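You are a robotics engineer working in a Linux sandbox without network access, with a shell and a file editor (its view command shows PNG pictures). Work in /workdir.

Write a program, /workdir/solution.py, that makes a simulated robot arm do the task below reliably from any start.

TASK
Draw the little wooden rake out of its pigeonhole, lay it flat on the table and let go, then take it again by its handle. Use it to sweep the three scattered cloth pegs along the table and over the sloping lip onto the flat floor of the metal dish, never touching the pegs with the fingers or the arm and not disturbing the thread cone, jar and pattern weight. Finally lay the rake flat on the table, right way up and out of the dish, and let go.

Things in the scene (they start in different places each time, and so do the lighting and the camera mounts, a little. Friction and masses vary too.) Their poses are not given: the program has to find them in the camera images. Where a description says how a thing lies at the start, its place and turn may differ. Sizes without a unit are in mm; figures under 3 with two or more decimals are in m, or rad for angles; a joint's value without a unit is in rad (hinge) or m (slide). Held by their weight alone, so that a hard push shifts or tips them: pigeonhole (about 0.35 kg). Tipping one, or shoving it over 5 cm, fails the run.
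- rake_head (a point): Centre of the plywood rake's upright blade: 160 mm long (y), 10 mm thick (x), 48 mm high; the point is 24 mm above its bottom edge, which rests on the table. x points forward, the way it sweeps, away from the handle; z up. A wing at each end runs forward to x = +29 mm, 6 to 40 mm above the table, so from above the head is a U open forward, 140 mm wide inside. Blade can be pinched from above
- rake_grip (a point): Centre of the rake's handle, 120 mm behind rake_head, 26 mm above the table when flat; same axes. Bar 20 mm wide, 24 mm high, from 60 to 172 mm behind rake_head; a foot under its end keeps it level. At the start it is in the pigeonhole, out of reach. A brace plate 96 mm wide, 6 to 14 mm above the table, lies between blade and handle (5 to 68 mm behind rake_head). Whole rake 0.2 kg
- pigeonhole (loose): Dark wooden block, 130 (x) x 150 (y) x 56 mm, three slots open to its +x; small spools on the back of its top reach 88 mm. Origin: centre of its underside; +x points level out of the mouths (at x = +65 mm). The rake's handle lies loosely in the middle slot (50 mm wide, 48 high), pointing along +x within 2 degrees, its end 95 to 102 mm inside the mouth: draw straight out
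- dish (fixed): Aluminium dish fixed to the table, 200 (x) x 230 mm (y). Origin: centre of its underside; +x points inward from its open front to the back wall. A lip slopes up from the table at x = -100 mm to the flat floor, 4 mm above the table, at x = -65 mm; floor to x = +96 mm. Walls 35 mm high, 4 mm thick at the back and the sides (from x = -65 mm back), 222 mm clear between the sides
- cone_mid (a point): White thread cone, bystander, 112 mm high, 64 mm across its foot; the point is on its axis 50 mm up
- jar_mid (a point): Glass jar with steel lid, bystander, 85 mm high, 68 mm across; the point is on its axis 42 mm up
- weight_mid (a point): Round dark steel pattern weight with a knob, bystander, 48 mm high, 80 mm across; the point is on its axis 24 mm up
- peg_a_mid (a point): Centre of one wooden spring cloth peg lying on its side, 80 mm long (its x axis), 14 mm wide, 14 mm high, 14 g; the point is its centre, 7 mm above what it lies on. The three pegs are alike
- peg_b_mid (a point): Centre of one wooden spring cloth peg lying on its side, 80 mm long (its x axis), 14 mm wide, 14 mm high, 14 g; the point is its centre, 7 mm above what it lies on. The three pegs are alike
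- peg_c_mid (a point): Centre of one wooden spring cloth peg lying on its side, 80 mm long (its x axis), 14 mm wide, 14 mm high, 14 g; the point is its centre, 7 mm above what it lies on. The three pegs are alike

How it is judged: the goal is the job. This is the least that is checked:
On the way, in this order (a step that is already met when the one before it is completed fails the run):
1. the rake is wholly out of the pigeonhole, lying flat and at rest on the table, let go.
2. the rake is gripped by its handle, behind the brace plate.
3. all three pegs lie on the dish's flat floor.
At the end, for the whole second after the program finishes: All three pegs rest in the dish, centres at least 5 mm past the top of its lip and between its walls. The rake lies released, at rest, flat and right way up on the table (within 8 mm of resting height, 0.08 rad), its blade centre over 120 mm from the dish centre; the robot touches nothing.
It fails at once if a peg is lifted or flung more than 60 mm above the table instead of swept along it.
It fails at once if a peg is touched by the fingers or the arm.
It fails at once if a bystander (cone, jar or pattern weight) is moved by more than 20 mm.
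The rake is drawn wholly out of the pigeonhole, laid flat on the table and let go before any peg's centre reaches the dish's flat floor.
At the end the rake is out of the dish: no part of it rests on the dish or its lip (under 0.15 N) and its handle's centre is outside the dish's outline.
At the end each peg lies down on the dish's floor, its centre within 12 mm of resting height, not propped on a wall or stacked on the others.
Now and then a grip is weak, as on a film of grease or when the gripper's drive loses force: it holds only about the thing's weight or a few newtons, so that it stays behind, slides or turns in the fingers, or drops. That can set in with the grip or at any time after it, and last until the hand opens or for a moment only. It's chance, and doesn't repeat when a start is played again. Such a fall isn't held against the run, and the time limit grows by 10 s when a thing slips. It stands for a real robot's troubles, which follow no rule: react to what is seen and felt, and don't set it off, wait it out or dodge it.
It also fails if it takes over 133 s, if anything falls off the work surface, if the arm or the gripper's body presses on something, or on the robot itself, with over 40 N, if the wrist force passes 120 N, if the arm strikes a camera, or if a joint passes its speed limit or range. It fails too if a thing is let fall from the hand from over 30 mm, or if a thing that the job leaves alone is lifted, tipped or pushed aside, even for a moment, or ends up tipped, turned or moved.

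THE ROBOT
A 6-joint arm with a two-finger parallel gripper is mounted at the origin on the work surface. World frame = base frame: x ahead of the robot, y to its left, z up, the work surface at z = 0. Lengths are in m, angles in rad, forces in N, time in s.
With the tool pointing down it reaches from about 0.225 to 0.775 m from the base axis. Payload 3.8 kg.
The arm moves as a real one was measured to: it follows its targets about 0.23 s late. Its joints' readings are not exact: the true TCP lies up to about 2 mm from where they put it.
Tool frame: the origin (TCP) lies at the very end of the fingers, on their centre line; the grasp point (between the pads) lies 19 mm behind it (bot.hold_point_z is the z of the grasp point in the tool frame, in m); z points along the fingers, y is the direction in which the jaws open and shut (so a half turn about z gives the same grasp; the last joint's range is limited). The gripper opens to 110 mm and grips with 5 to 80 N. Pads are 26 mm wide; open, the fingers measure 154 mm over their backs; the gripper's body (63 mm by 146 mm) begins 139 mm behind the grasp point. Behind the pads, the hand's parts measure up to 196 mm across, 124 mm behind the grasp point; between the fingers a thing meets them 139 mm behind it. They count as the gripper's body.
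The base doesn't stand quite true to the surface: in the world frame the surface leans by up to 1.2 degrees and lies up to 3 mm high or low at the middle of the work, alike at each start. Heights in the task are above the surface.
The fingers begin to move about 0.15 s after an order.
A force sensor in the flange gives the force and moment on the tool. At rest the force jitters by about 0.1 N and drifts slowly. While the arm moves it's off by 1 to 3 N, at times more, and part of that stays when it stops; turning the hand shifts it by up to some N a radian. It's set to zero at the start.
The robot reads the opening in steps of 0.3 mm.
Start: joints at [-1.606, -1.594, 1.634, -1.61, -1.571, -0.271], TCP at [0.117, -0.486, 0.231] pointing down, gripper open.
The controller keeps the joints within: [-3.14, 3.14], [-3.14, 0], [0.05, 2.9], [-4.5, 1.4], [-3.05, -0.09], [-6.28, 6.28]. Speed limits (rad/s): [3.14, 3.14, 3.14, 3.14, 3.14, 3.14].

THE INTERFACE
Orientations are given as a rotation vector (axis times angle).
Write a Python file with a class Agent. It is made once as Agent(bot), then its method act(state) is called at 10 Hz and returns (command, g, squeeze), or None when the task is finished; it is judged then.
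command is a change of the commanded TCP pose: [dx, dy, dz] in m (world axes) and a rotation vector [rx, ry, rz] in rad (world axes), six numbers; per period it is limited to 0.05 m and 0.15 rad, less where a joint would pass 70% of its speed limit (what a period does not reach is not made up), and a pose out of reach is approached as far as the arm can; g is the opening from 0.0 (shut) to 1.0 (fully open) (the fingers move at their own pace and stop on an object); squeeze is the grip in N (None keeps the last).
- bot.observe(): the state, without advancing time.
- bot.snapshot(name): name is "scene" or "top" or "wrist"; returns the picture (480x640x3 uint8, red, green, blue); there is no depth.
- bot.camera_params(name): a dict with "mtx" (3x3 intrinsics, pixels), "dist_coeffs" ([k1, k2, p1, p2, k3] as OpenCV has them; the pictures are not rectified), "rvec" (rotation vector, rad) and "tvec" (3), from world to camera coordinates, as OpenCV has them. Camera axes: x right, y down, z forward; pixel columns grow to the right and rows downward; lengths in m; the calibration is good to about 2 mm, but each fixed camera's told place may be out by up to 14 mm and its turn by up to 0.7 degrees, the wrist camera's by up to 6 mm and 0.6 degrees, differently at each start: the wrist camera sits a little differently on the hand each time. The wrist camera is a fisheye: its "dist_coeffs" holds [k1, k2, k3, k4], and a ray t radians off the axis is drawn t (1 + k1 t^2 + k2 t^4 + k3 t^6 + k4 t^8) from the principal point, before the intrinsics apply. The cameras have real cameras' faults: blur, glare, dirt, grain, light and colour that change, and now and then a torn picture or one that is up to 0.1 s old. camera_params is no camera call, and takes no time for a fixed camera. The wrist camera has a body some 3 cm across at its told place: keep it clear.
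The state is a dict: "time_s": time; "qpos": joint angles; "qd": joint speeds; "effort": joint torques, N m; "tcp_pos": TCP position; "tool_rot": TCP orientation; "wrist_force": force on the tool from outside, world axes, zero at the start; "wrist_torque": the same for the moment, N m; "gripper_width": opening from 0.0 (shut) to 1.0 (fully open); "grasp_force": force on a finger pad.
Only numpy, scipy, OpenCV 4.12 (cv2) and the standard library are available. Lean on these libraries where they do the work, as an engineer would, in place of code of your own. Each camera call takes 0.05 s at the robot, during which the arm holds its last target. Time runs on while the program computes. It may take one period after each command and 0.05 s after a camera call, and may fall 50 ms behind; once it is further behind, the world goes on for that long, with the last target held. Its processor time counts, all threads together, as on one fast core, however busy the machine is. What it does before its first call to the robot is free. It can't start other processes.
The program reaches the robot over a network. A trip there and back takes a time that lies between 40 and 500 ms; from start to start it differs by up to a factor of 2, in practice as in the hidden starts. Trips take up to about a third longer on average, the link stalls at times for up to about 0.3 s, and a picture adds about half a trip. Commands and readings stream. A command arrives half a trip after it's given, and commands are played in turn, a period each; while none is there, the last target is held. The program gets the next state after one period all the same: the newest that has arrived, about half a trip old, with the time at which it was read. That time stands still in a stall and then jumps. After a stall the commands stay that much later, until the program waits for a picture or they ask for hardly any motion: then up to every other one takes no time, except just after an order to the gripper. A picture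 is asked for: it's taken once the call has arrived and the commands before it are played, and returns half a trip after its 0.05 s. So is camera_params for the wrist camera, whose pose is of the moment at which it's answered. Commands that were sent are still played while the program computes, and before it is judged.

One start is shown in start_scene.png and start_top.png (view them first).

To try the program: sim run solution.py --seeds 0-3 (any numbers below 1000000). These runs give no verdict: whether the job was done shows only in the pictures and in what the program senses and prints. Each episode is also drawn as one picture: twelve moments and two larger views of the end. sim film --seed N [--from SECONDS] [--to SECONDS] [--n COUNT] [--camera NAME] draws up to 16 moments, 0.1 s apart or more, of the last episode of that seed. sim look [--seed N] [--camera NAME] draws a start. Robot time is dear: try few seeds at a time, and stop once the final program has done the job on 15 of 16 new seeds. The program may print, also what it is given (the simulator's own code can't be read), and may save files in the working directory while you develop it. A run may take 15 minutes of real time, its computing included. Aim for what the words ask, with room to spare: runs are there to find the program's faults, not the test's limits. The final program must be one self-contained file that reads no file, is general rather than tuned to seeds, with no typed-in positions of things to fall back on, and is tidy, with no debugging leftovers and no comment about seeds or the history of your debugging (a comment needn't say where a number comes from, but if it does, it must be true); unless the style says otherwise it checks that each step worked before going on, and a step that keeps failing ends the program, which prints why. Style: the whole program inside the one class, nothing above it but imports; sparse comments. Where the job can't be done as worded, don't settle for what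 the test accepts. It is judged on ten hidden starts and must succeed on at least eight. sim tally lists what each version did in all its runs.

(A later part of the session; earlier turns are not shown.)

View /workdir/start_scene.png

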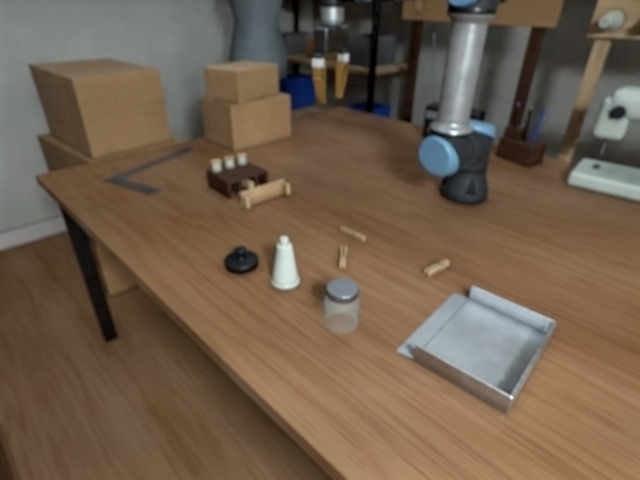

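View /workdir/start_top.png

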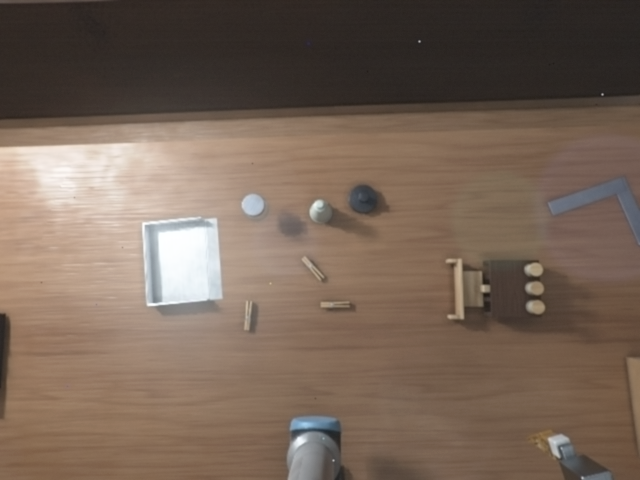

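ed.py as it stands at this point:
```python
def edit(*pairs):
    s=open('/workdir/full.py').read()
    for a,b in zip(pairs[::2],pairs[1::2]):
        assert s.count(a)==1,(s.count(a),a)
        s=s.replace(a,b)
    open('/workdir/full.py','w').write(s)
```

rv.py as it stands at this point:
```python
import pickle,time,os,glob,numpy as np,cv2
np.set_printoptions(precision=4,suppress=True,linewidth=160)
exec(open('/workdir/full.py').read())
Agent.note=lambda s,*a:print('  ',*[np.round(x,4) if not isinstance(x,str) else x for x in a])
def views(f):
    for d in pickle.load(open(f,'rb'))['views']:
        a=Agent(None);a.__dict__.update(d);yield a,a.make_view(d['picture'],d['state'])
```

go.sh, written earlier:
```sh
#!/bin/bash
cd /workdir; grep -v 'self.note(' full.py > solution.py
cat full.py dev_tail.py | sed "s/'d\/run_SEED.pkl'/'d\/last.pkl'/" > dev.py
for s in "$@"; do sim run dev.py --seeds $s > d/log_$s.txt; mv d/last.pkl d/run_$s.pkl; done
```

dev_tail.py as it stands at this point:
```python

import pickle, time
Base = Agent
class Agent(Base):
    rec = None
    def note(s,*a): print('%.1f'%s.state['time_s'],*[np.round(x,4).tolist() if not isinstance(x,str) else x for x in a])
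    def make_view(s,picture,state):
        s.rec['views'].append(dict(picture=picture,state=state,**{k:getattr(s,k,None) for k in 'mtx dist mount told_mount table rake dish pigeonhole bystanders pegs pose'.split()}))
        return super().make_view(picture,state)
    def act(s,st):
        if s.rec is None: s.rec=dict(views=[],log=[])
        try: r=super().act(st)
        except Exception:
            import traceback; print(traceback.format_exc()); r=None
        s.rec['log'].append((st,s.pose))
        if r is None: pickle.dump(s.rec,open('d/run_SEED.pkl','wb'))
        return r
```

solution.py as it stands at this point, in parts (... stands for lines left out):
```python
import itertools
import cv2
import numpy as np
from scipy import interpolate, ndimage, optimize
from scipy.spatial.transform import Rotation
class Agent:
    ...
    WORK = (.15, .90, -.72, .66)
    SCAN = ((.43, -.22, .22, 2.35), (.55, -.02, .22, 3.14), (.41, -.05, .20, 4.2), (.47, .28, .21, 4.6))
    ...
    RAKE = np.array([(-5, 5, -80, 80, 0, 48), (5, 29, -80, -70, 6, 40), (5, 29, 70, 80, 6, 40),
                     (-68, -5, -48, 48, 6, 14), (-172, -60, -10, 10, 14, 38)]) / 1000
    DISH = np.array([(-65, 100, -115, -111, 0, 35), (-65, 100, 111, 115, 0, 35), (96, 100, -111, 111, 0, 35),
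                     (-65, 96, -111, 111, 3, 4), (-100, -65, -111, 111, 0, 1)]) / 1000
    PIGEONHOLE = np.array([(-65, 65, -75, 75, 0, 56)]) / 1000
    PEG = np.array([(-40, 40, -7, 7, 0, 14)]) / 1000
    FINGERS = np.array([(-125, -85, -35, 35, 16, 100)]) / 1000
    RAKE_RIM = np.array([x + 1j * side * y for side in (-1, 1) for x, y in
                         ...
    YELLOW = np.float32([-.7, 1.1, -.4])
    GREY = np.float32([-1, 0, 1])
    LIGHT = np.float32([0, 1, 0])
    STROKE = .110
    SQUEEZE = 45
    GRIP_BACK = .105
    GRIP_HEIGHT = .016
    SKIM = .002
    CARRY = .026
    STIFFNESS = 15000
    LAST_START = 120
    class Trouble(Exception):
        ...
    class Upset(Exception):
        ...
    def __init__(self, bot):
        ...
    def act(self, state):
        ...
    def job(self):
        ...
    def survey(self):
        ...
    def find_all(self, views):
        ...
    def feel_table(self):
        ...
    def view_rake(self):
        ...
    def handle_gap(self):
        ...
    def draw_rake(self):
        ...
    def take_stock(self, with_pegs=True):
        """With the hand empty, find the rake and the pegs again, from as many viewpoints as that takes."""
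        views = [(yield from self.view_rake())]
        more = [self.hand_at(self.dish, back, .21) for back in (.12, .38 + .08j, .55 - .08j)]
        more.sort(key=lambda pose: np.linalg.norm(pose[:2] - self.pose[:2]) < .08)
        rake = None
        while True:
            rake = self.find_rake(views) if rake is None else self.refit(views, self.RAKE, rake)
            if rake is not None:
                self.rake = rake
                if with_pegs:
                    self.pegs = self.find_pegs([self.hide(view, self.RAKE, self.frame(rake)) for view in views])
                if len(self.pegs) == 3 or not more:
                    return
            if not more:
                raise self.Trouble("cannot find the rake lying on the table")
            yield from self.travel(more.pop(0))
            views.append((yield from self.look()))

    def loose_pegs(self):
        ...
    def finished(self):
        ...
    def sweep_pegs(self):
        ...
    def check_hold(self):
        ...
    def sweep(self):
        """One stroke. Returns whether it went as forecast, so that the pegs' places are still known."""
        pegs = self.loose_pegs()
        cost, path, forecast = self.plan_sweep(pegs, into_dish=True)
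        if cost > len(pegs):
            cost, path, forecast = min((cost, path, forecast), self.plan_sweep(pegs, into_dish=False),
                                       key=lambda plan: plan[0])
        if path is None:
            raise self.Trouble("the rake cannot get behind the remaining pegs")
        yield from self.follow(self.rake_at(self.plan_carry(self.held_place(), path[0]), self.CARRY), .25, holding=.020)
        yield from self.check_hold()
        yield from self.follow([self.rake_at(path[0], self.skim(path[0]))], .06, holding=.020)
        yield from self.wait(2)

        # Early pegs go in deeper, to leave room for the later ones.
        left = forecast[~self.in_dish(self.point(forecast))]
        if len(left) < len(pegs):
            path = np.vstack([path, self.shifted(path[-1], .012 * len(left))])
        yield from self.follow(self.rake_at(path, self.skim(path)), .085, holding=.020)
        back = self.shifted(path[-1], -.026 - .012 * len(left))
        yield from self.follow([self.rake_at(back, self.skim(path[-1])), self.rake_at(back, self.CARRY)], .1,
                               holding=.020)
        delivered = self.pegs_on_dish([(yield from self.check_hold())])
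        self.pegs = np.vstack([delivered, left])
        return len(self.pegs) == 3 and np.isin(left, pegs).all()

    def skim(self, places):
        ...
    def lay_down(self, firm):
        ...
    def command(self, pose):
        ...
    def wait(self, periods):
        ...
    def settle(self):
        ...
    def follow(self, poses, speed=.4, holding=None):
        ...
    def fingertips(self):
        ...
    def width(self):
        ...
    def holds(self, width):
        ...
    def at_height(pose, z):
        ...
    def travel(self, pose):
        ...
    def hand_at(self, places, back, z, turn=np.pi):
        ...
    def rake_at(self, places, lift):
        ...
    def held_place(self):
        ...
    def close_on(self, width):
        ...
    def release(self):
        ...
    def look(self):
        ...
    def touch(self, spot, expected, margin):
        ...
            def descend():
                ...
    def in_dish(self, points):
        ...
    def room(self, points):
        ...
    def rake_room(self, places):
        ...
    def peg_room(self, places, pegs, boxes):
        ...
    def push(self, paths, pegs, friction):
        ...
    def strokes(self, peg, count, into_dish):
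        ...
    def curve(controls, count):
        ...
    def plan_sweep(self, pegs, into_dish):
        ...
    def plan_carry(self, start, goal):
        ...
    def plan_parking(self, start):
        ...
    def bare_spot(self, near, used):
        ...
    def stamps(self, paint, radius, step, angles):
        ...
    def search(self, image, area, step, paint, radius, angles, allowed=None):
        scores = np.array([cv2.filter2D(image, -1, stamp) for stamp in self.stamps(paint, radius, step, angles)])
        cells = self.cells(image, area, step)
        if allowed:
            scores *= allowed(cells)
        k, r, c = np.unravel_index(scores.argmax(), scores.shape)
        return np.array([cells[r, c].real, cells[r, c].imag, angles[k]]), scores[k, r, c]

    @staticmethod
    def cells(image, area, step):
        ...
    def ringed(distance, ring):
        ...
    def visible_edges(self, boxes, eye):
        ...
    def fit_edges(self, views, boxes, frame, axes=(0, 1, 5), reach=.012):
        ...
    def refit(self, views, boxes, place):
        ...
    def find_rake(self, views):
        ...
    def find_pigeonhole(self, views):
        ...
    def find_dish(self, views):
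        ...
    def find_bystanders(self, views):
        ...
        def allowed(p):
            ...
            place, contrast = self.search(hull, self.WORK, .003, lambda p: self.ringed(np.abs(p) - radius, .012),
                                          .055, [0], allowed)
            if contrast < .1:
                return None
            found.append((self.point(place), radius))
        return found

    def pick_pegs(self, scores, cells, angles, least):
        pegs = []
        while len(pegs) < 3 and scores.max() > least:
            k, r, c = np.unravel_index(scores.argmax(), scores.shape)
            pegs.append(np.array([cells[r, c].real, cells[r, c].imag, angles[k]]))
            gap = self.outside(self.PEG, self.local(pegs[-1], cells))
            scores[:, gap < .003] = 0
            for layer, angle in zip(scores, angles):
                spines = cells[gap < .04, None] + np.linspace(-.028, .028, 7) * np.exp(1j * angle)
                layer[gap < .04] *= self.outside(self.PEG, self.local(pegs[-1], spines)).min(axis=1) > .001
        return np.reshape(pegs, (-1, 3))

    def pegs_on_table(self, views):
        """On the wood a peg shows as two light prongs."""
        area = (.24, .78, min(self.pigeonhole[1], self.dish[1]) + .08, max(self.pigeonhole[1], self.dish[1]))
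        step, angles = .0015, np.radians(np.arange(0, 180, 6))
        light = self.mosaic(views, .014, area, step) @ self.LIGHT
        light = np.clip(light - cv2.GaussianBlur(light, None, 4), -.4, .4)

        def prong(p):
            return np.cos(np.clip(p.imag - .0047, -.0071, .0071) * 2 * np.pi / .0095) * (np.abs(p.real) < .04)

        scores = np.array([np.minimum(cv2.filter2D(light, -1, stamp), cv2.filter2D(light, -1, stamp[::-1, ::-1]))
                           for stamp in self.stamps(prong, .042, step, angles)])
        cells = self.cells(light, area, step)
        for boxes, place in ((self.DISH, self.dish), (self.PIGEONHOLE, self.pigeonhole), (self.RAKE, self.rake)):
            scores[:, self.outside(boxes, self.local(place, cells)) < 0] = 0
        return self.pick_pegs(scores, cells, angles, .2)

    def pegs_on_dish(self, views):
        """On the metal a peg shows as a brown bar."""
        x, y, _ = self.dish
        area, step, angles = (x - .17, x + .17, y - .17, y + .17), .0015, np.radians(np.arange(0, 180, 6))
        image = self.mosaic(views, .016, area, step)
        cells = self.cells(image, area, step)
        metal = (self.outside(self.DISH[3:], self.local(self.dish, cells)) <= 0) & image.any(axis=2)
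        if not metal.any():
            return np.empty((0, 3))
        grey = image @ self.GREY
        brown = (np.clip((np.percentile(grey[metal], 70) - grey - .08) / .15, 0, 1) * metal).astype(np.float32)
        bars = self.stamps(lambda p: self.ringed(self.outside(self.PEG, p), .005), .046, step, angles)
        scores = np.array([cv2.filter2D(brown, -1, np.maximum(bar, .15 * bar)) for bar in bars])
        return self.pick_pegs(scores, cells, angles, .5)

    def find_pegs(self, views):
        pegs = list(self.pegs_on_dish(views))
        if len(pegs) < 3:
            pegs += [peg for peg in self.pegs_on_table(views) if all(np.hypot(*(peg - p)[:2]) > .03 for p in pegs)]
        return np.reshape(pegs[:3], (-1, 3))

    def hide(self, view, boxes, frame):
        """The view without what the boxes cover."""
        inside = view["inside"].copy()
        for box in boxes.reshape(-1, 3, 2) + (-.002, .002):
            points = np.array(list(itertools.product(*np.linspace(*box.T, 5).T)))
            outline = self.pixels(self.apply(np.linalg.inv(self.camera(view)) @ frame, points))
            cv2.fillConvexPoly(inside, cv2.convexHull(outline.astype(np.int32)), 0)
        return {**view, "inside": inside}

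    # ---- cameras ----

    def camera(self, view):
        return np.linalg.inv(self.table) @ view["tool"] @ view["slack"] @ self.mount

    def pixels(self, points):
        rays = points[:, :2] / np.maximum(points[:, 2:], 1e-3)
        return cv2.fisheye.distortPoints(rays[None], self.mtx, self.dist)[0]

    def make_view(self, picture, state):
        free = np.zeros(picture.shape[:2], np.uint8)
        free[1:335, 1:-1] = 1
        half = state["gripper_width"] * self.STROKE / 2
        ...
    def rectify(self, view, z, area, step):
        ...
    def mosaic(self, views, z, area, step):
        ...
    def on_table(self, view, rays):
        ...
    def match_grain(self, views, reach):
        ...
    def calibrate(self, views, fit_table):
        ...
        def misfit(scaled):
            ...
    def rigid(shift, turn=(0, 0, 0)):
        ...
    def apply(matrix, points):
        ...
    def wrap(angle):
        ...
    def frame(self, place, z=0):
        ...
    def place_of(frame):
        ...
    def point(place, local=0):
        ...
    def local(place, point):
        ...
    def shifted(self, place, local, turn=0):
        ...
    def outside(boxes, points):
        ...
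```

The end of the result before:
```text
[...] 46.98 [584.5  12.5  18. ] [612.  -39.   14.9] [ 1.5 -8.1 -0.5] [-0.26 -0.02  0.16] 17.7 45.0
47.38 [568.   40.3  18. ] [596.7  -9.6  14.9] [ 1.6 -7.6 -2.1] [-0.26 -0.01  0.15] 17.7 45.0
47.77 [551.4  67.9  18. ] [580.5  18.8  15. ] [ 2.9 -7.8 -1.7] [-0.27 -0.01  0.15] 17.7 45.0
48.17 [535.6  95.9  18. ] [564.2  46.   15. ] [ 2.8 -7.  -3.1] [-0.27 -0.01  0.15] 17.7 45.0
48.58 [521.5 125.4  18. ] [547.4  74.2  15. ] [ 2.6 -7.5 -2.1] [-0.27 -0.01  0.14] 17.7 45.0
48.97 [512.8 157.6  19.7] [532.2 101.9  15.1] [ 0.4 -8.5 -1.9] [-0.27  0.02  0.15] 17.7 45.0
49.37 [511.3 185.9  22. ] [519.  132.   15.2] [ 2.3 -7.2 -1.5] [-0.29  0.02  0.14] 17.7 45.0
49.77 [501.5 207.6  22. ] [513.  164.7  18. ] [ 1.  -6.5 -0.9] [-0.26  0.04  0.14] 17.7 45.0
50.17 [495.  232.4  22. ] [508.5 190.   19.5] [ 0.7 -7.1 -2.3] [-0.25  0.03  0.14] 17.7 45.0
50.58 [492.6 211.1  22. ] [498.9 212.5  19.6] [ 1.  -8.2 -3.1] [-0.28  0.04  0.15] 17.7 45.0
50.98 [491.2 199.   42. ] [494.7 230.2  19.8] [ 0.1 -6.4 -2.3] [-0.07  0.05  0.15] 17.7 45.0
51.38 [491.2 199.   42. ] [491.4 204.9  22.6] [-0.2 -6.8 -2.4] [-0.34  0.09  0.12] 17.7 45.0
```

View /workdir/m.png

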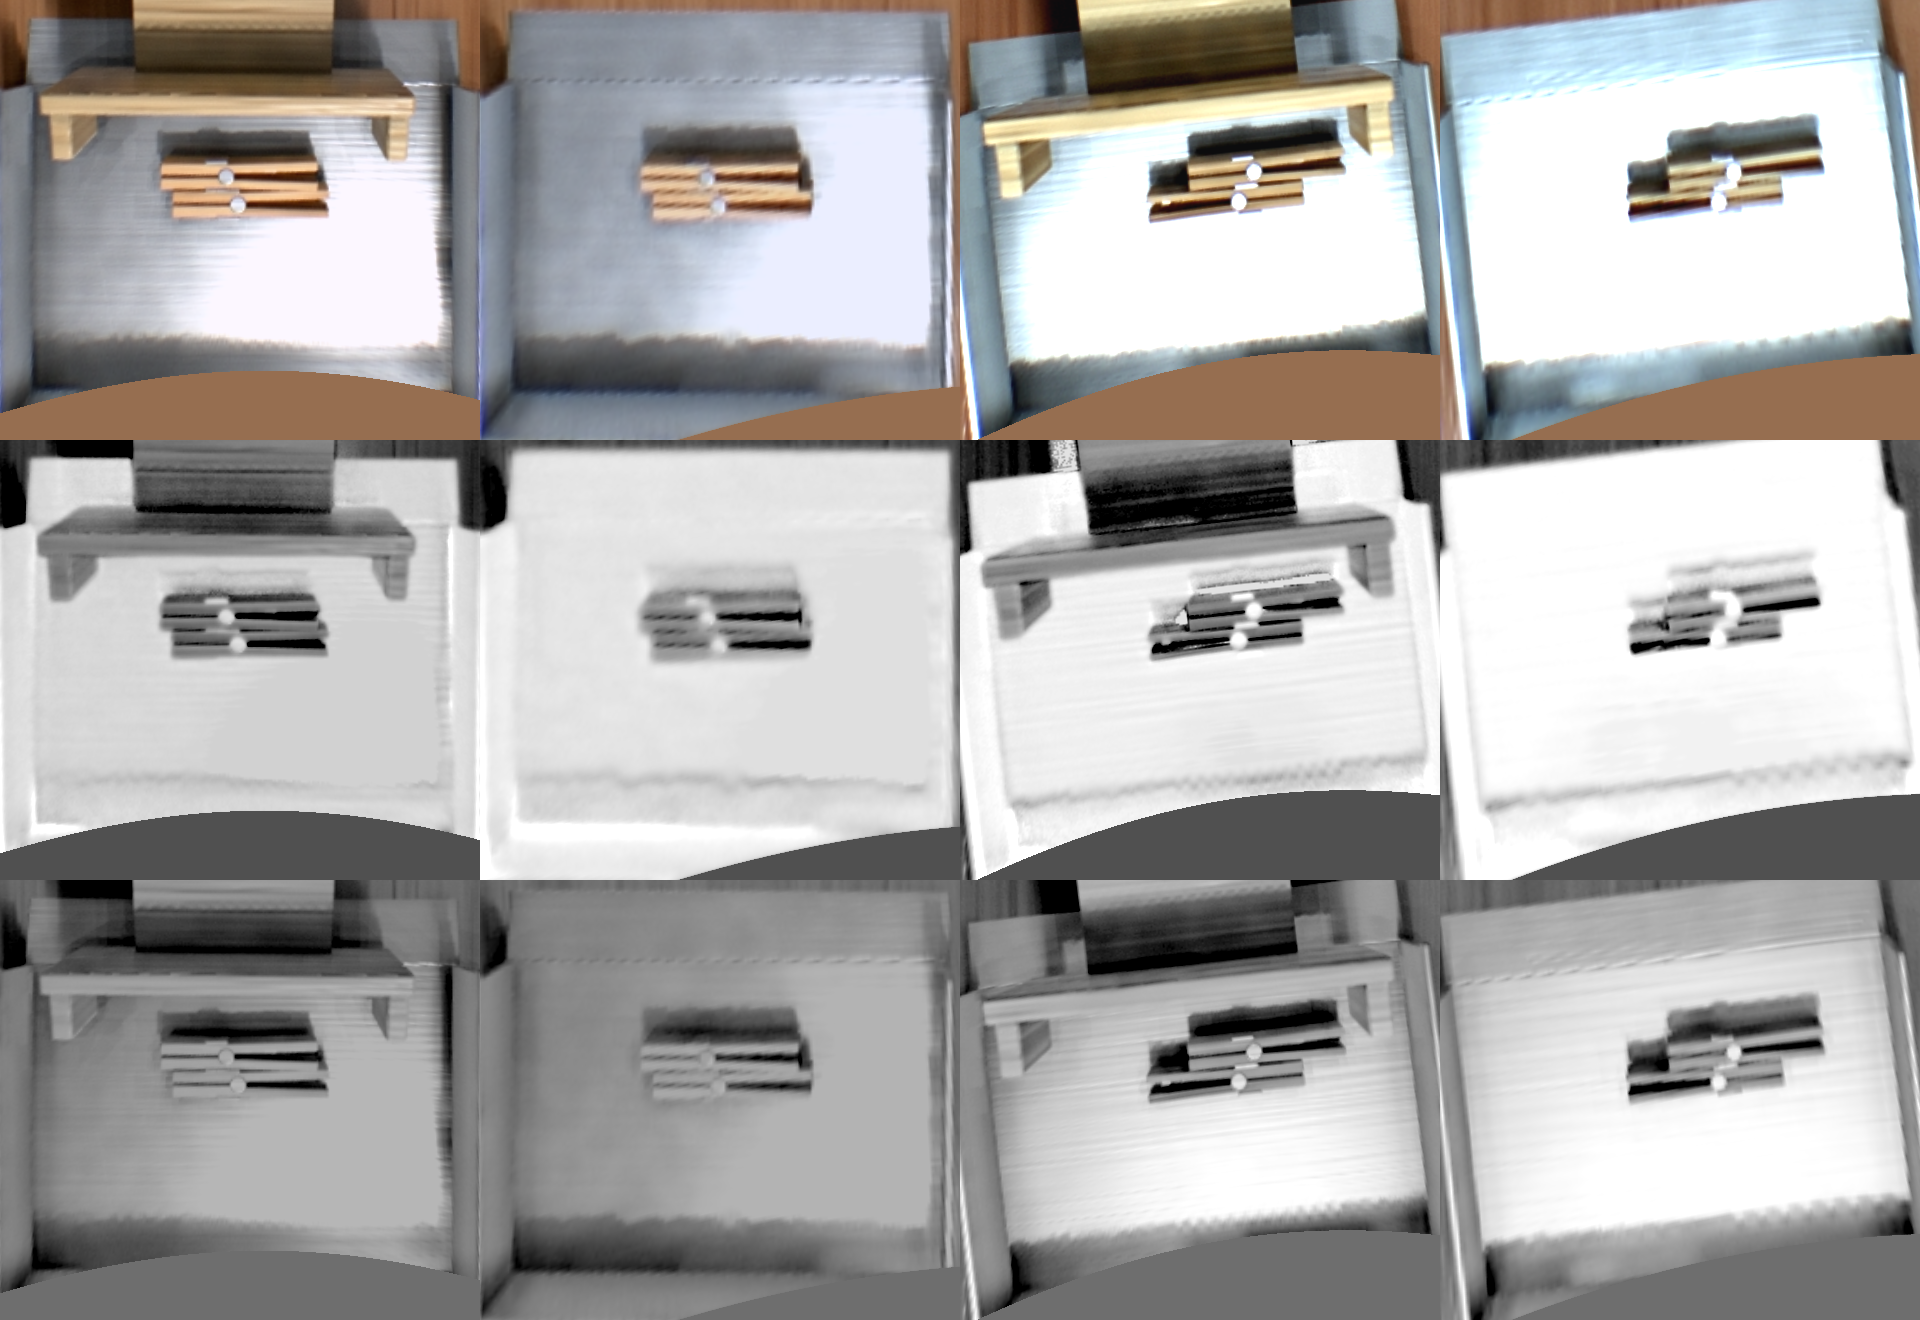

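```bash
cd /workdir; python3 - <<'E'
from ed import edit
s=open('full.py').read()
i=s.index("    def pick_pegs");j=s.index("    def pegs_on_table")
k=s.index("    def pegs_on_dish");l=s.index("    def hide(")
edit(s[i:j],'',s[k:l],'''    def pegs_on_dish(self, views):
        """On the metal a peg shows as a brown bar; its grey spring tells it from a neighbour."""
        x, y, _ = self.dish
        area, step, angles = (x - .15, x + .15, y - .15, y + .15), .0015, np.radians(np.arange(0, 360, 6))
        image = self.mosaic(views, .018, area, step)
        cells = self.cells(image, area, step)
        seen = sum(self.rectify(view, .018, area, step)[1] for view in views) > .05
        floor = (self.outside(self.DISH[3:], self.local(self.dish, cells)) <= 0) & seen
        if not floor.any():
            return np.empty((0, 3))
        grey = image @ self.GREY
        grey /= max(np.percentile(grey[floor], 70), .1)
        brown = np.clip((.7 - grey) / .3, 0, 1) * floor
        shine = np.clip(grey, 0, 1) + np.clip(image @ self.LIGHT, -.5, .5) / 2

        def spring(p):
            return (np.abs(p - .007) < .003) - 1. * (self.outside(self.PEG / 2, p - .007) < 0) * (np.abs(p - .007) > .006)

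        springs = np.array([cv2.filter2D(shine, -1, stamp) for stamp in self.stamps(spring, .03, step, angles)])
        bars = [np.maximum(stamp, 0) for stamp in
                self.stamps(lambda p: self.ringed(self.outside(self.PEG, p), .003), .043, step, angles[:30])]
        pegs = []
        while len(pegs) < 3:
            filled = np.array([cv2.filter2D(brown, -1, bar) for bar in bars] * 2)
            peg, score = self.peak((filled + springs / 2) * (filled > .62), cells, angles)
            self.note("dishpeg", self.local(self.dish, self.point(peg)), self.wrap(peg[2] - self.dish[2]), score, filled.max())
            if score < .6:
                break
            pegs.append(peg)
            brown[self.outside(self.PEG, self.local(peg, cells)) < .001] = 0
        return np.reshape(pegs, (-1, 3))

    def find_pegs(self, views):
        pegs = list(self.pegs_on_table(views))
        pegs += [peg for peg in self.pegs_on_dish(views) if all(np.hypot(*(peg - other)[:2]) > .025 for other in pegs)]
        return np.reshape(pegs[:3], (-1, 3))

''',
'''        return self.pick_pegs(scores, cells, angles, .2)
''','''        pegs = []
        while len(pegs) < 3:
            peg, score = self.peak(scores, cells, angles)
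            self.note("peg", self.local(self.dish, self.point(peg)), self.wrap(peg[2] - self.dish[2]), score)
            if score < .22:
                break
            pegs.append(peg)
            scores[:, self.outside(self.PEG * (1.5, 1.5, 1, 1, 1, 1), self.local(peg, cells)) < .006] = 0
        return np.reshape(pegs, (-1, 3))
''',
'''            scores *= allowed(cells)
''','''            scores *= allowed(cells)
        return self.peak(scores, cells, angles)

    @staticmethod
    def peak(scores, cells, angles):
''',
'''        rake = None
        while True:''','''        rake, any_loose = None, len(self.loose_pegs()) > 0
        while True:''',
'''                if len(self.pegs) == 3 or not more:
''','''                surprise = any_loose and not len(self.loose_pegs())
                if len(self.pegs) == 3 and not surprise or not more:
''',
'''        back = self.shifted(path[-1], -.026''','''        self.pegs = np.vstack([self.pegs[self.in_dish(self.point(self.pegs))], forecast])
        back = self.shifted(path[-1], -.026''',
'''        more = [self.hand_at(self.dish, back, .21) for back in (.12, .38 + .08j, .55 - .08j)]
        more.sort(key=lambda pose: np.linalg.norm(pose[:2] - self.pose[:2]) < .08)
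''','''        more = [self.hand_at(np.r_[share * self.dish[:2] + (1 - share) * self.pigeonhole[:2], self.dish[2]], .1, .21)
                for share in (.5, .75, 1)]
        if not len(self.loose_pegs()) or self.local(self.dish, self.point(self.rake)).real < -.4:
            more.reverse()
''')
E
sed -i 's/np.round(x,4).tolist() if/np.round(np.asarray(x)*1.0 if np.iscomplexobj(x) else np.asarray(x,float),4).tolist() if/' dev_tail.py
python3 - <<'E'
from rv import *
for s in (11,20):
  for k,(a,v) in enumerate(list(views(f'd/run_{s}.pkl'))[7:9]):
    print(s,k);t=time.process_time();a.find_pegs([a.hide(v,a.RAKE,a.frame(a.rake) if k else a.frame(a.held_place(),.026))]);print(time.process_time()-t)
E
```

```text
11 0
   peg (-0.0224-0.1165j) -0.0049 0.1609
   dishpeg (-0.0225+0.0001j) 1.4612 1.4113 0.9185
   dishpeg (-0.009-0.006j) 1.4612 1.3211 0.8313
   dishpeg (-0.1493+0.1507j) -1.5757 -0.0 0.3537
0.8733261050000001
11 1
   peg (-0.403-0.0202j) 0.9376 0.1423
   dishpeg (-0.0225+0.0001j) 1.4612 1.2437 0.865
   dishpeg (-0.009-0.006j) 1.4612 1.1803 0.7713
   dishpeg (-0.1493+0.1507j) -1.5757 -0.0 0.3464
0.846827126
20 0
   peg (-0.0654-0.115j) -0.0977 0.1512
   dishpeg (-0.0217-0.0356j) 1.5778 1.3852 0.8846
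   dishpeg (-0.0091-0.0131j) -1.5638 1.3164 0.7687
   dishpeg (-0.1658+0.1323j) -1.4591 0.0 0.2922
0.8872082299999997
20 1
   peg (-0.3102-0.0051j) -0.0977 0.1633
   dishpeg (-0.0106-0.0133j) -1.5638 1.1804 0.7752
   dishpeg (-0.0246-0.036j) 1.5778 1.0132 0.6696
   dishpeg (-0.1658+0.1323j) -1.4591 0.0 0.1731
0.9068844479999996
```

```bash
cd /workdir; python3 - <<'E'
from ed import edit
edit('(filled > .62)','(filled > .52)','if score < .6:','if score < .75:',
'''            brown[self.outside(self.PEG, self.local(peg, cells)) < .001] = 0
''','''            gap = self.outside(self.PEG, self.local(peg, cells))
            brown[gap < .001] = springs[:, gap < .003] = 0
''')
E
cat > ends.py <<'E'
import sys,re,cv2,pickle,numpy as np
o=[]
for s in sys.argv[1:]:
    t=open(f'd/log_{s}.txt').read();f=re.search(r'picture: (\S+)',t)[1]
    for l in t.splitlines():
        if not re.search(r'\d (by|pig|dish|touch|rake|refit) |printed|drawn|^1 run',l): print(l.replace('forces smoothed over 0.04 s; joint_speed as a share of its limit',''))
    w=pickle.load(open(f'd/run_{s}.pkl','rb'))['views'][-1]['picture'][:340,110:490,::-1]
    im=np.hstack([w,cv2.imread(f)[780:1120,600:1200]]).copy();cv2.putText(im,s,(5,25),0,.9,(0,255,255),2);o.append(im)
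if len(o)%2:o.append(o[0]*0)
cv2.imwrite('m.png',np.vstack([np.hstack(o[i:i+2]) for i in range(0,len(o),2)]))
E
./go.sh 11 20 16 29 4 9; python3 ends.py 11 20 16 29 4 9
```

View /workdir/m.png

```text
seed 11: ran (68.98 s, 4.68 s of it while the program computed)
  peaks (): {'wrist_N': 31.17, 'joint_speed': 0.51}
    9.3 peg (-0.4166-0.0414j) 0.9436 0.4982
    9.3 peg (-0.2081+0.0294j) 0.3153 0.4586
    9.3 peg (-0.4542+0.1251j) 0.0011 0.3514
    24.1 table [-0.0157, -0.0098] [0.5, 0.0, -0.0042] [-0.0014, -0.0017, -0.0018]
    38.5 plan 1.0997 3.0 0.0233 [(-0.4171-0.0403j), (-0.028+0.0191j), (-0.028+0.0342j)]
    40.8 hold [0.0004, -0.0008, -0.0015] 0.6775 0.0177 44.9978
    49.7 hold [0.0004, -0.0011, -0.0015] 0.583 0.0177 44.9979
    49.7 dishpeg (-0.0225+0j) 1.4652 1.4204 0.9221
    49.7 dishpeg (-0.009-0.006j) 1.4652 1.3181 0.8253
    49.7 dishpeg (-0.1499+0.1501j) -1.5717 -0.0 0.4034
    49.7 plan 0.0294 1.0 0.0251 [(-0.028+0.006j)]
    53.2 hold [0.0004, -0.0011, -0.0015] 0.6334 0.0177 44.9979
    61.0 hold [0.0004, -0.0011, -0.0015] 0.6156 0.0177 44.9978
    61.0 dishpeg (-0.0195+0j) 1.6746 1.4463 0.9374
    61.0 dishpeg (-0.033+0.0015j) 1.6746 1.3842 0.903
    61.0 dishpeg (-0.006-0.006j) 1.5699 1.2406 0.7418
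    66.2 peg (-0.006+0.1244j) -0.0009 0.164
    66.2 dishpeg (-0.0225+0j) 1.5699 1.2311 0.8251
    66.2 dishpeg (-0.036+0.003j) 1.5699 1.0322 0.6978
    66.2 dishpeg (-0.0075-0.006j) 1.5699 1.025 0.6823
    done: three pegs in the dish, rake on the table
seed 20: ran (74.42 s, 5.76 s of it while the program computed)
  peaks (): {'wrist_N': 39.83, 'joint_speed': 0.49}
    9.9 peg (-0.4258+0.023j) -1.0382 0.5497
    9.9 peg (-0.3761-0.1873j) 1.0562 0.4927
    9.9 peg (-0.2684-0.0995j) -1.1429 0.4538
    25.7 table [-0.0146, -0.0097] [0.5, 0.0, -0.0042] [-0.0033, -0.0036, -0.0034]
    41.0 plan 1.1334 3.0 0.0205 [(-0.4267+0.0241j), (-0.028+0.0231j), (-0.028+0.0231j)]
    43.4 hold [0.0008, -0.0004, -0.0011] 0.7157 0.0177 44.9994
    52.0 hold [0.0007, -0.0004, 0.0015] 0.6248 0.0177 44.9994
    52.0 dishpeg (-0.0217-0.0356j) 1.5778 1.3876 0.8834
    52.0 dishpeg (-0.0076-0.0129j) -1.5638 1.3165 0.7798
    52.0 dishpeg (-0.1658+0.1323j) -1.4591 0.0 0.2624
    52.0 plan 0.0281 1.0 0.027 [(-0.028-0.0288j)]
    55.5 hold [0.0008, -0.0004, 0.0008] 0.7377 0.0177 44.9992
    63.3 hold [0.0008, -0.0008, 0.0008] 0.681 0.0177 44.9994
    63.3 dishpeg (-0.0155-0.0229j) -1.5638 1.3191 0.8706
    63.3 dishpeg (-0.0341-0.0189j) -1.5638 1.3159 0.8315
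    63.3 dishpeg (-0.0046-0.0126j) -1.4591 1.1293 0.6335
    68.8 peg (-0.0211+0.1269j) 0.1117 0.1669
    68.8 dishpeg (-0.0187-0.0217j) -1.878 1.2627 0.7689
    68.8 dishpeg (-0.0414-0.0212j) -1.5638 0.9984 0.6459
    68.8 dishpeg (-0.1658+0.1323j) -1.4591 0.0 0.5
    71.7 peg (-0.3815+0.0971j) 0.1117 0.1658
    71.7 dishpeg (-0.0046-0.0126j) -1.4591 1.2348 0.8251
    71.7 dishpeg (-0.0328-0.0173j) -1.5638 1.184 0.7769
    71.7 dishpeg (-0.0157-0.035j) 1.6825 1.1527 0.7065
    done: three pegs in the dish, rake on the table
seed 16: ran (79.91 s, 5.76 s of it while the program computed)
  peaks (): {'wrist_N': 30.53, 'joint_speed': 0.5}
    9.1 peg (-0.3783+0.0388j) -1.6635 0.445
    9.1 peg (-0.4578-0.1361j) -1.0352 0.4309
    9.1 peg (-0.2081-0.1563j) -0.5116 0.3812
    24.5 table [-0.0155, -0.0094] [0.5001, 0.0, -0.0043] [-0.0026, -0.0027, -0.0054]
    39.2 plan 2.449 3.0 0.0198 [(-0.3794+0.0418j), (-0.4604-0.1324j), (-0.028-0.0271j)]
    42.0 hold [-0.0004, -0.0004, -0.0004] 0.6734 0.0177 44.9967
    48.8 hold [-0.0004, -0.0007, 0.0008] 0.6069 0.0177 44.9968
    48.8 dishpeg (0.0022-0.0379j) -1.2526 1.4241 0.9412
    48.8 dishpeg (-0.1342+0.1643j) -1.6715 0.0 0.2918
    48.8 plan 1.0909 2.0 0.0243 [(-0.3794+0.0418j), (-0.028+0.0303j)]
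    52.4 hold [-0.0, -0.0004, -0.0008] 0.6809 0.0177 44.9968
    61.4 hold [-0.0004, -0.0008, 0.0008] 0.6376 0.0177 44.997
    61.4 dishpeg (-0.0227-0.0158j) -1.5668 1.457 0.9488
    61.4 dishpeg (0.0037-0.0381j) -1.2526 1.441 0.9365
    61.4 dishpeg (-0.1342+0.1643j) -1.6715 0.0 0.3874
    61.4 plan 0.0315 1.0 0.0272 [(-0.028-0.0167j)]
    64.6 hold [0.0, -0.0004, 0.0011] 0.6805 0.0177 44.997
    72.0 hold [-0.0004, -0.0004, 0.0008] 0.6601 0.0177 44.9968
    72.0 dishpeg (-0.0325-0.0088j) 1.6795 1.465 0.9997
    72.0 dishpeg (0.0052-0.0382j) -1.3574 1.4354 0.9341
    72.0 dishpeg (-0.0182-0.0162j) -1.5668 1.3268 0.8549
    77.0 peg (-0.0834-0.1147j) 0.004 0.1249
    77.0 dishpeg (-0.0197-0.0161j) -1.4621 1.2981 0.959
    77.0 dishpeg (0.0035-0.0396j) -1.2526 1.1878 0.8346
    77.0 dishpeg (-0.034-0.0086j) 1.5748 1.1344 0.8346
    done: three pegs in the dish, rake on the table
seed 29: ran (68.59 s, 5.38 s of it while the program computed)
  peaks (): {'wrist_N': 34.31, 'joint_speed': 0.5}
    9.2 peg (-0.1835-0.0977j) -1.528 0.408
    9.2 peg (-0.3752-0.0633j) -1.2138 0.4074
    9.2 peg (-0.3792+0.1143j) -1.1091 0.356
    23.4 table [-0.0151, -0.0096] [0.5, 0.0, -0.0043] [-0.0019, -0.0018, -0.0006]
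    37.8 plan 2.0771 3.0 0.0204 [(-0.0148-0.0463j), (-0.028-0.0254j), (-0.3797+0.112j)]
    40.0 hold [0.0004, 0.0004, 0.0011] 0.6647 0.0177 44.9953
    47.5 hold [0.0004, 0.0, 0.003] 0.5789 0.0177 44.9953
    47.5 dishpeg (-0.0212-0.0032j) -1.526 1.2164 0.7817
    47.5 dishpeg (-0.0036-0.0343j) 1.7203 1.0309 0.6388
    47.5 dishpeg (-0.1408+0.1587j) -1.6307 0.0 0.1988
    47.5 plan 0.0455 1.0 0.0272 [(-0.028+0.0195j)]
    50.8 hold [0.0008, 0.0004, 0.0004] 0.6695 0.0177 44.9951
    58.5 hold [0.0004, 0.0, 0.0034] 0.6247 0.0177 44.9952
    58.5 dishpeg (-0.0328+0.005j) -1.526 1.3128 0.8438
    58.5 dishpeg (-0.0181-0.0019j) -1.526 1.168 0.7473
    58.5 dishpeg (-0.0021-0.0344j) 1.6156 1.0189 0.6233
    63.4 peg (-0.3416-0.2389j) -1.6307 0.1583
    63.4 dishpeg (-0.0314+0.0034j) -1.526 0.9577 0.5945
    63.4 dishpeg (-0.1408+0.1587j) -1.6307 0.0 0.5158
    66.0 peg (-0.3416-0.2389j) -1.6307 0.1583
    66.0 dishpeg (-0.0196-0.0018j) -1.4213 1.0953 0.722
    66.0 dishpeg (-0.0329+0.0035j) -1.526 0.9622 0.5841
    66.0 dishpeg (-0.0021-0.0344j) 1.6156 0.8876 0.5312
    done: three pegs in the dish, rake on the table
seed 4: ran (71.94 s, 5.69 s of it while the program computed)
  peaks (): {'wrist_N': 31.64, 'joint_speed': 0.5}
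    9.6 peg (-0.4074-0.0924j) -0.5127 0.4817
    9.6 peg (-0.3917+0.1148j) -1.0363 0.4466
    9.6 peg (-0.2535-0.0412j) 0.2203 0.4221
    23.6 table [-0.0155, -0.0094] [0.5, -0.0, -0.0042] [-0.0018, -0.0012, 0.0024]
    38.4 plan 1.2983 3.0 0.021 [(-0.028+0.0231j), (-0.3922+0.1148j), (-0.028-0.0032j)]
    40.6 hold [0.0, 0.0, -0.0019] 0.6903 0.0177 44.983
    49.7 hold [0.0004, 0.0, -0.0026] 0.631 0.0177 44.9825
    49.7 dishpeg (-0.0222-0.0272j) -1.6646 1.2386 0.811
    49.7 dishpeg (-0.0092+0.0149j) 1.6864 0.9005 0.5664
    49.7 dishpeg (-0.1516+0.1484j) -1.5599 0.0 0.2602
    49.7 plan 0.0454 1.0 0.0274 [(-0.028+0.0191j)]
    53.2 hold [0.0, 0.0, -0.0008] 0.6776 0.0177 44.9828
    61.3 hold [-0.0004, 0.0, 0.0] 0.663 0.0177 44.9829
    61.3 dishpeg (-0.0331+0.0101j) -1.6646 1.4535 0.9183
    61.3 dishpeg (-0.0207-0.0272j) -1.6646 1.201 0.8119
    61.3 dishpeg (-0.0061+0.0134j) 1.6864 1.0112 0.6079
    66.5 peg (-0.3378+0.0059j) 0.0109 0.0921
    66.5 dishpeg (-0.0346+0.0101j) -1.4552 1.0231 0.6531
    66.5 dishpeg (-0.1516+0.1484j) -1.5599 0.0 0.4573
    69.3 peg (-0.3378+0.0059j) 0.0109 0.0921
    69.3 dishpeg (-0.0331+0.0101j) -1.6646 1.2336 0.8726
    69.3 dishpeg (-0.0192-0.0272j) -1.6646 1.1611 0.7652
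    69.3 dishpeg (-0.0046+0.0135j) 1.6864 0.9626 0.5961
    done: three pegs in the dish, rake on the table
seed 9: ran (23.65 s, 3.77 s of it while the program computed)
  peaks (): {'wrist_N': 1.41, 'joint_speed': 0.45}
    9.6 peg (-0.3181-0.1039j) 1.0581 0.4763
    9.6 peg (-0.327-0.2565j) 1.1628 0.4607
    9.6 peg (-0.1777-0.1062j) -1.141 0.1818
    20.0 peg (-0.3172-0.1025j) 1.0581 0.4867
    20.0 peg (-0.3257-0.2566j) 1.1628 0.4841
    20.0 peg (-0.1758-0.1092j) -1.141 0.2025
    stopped: cannot find the three pegs
```

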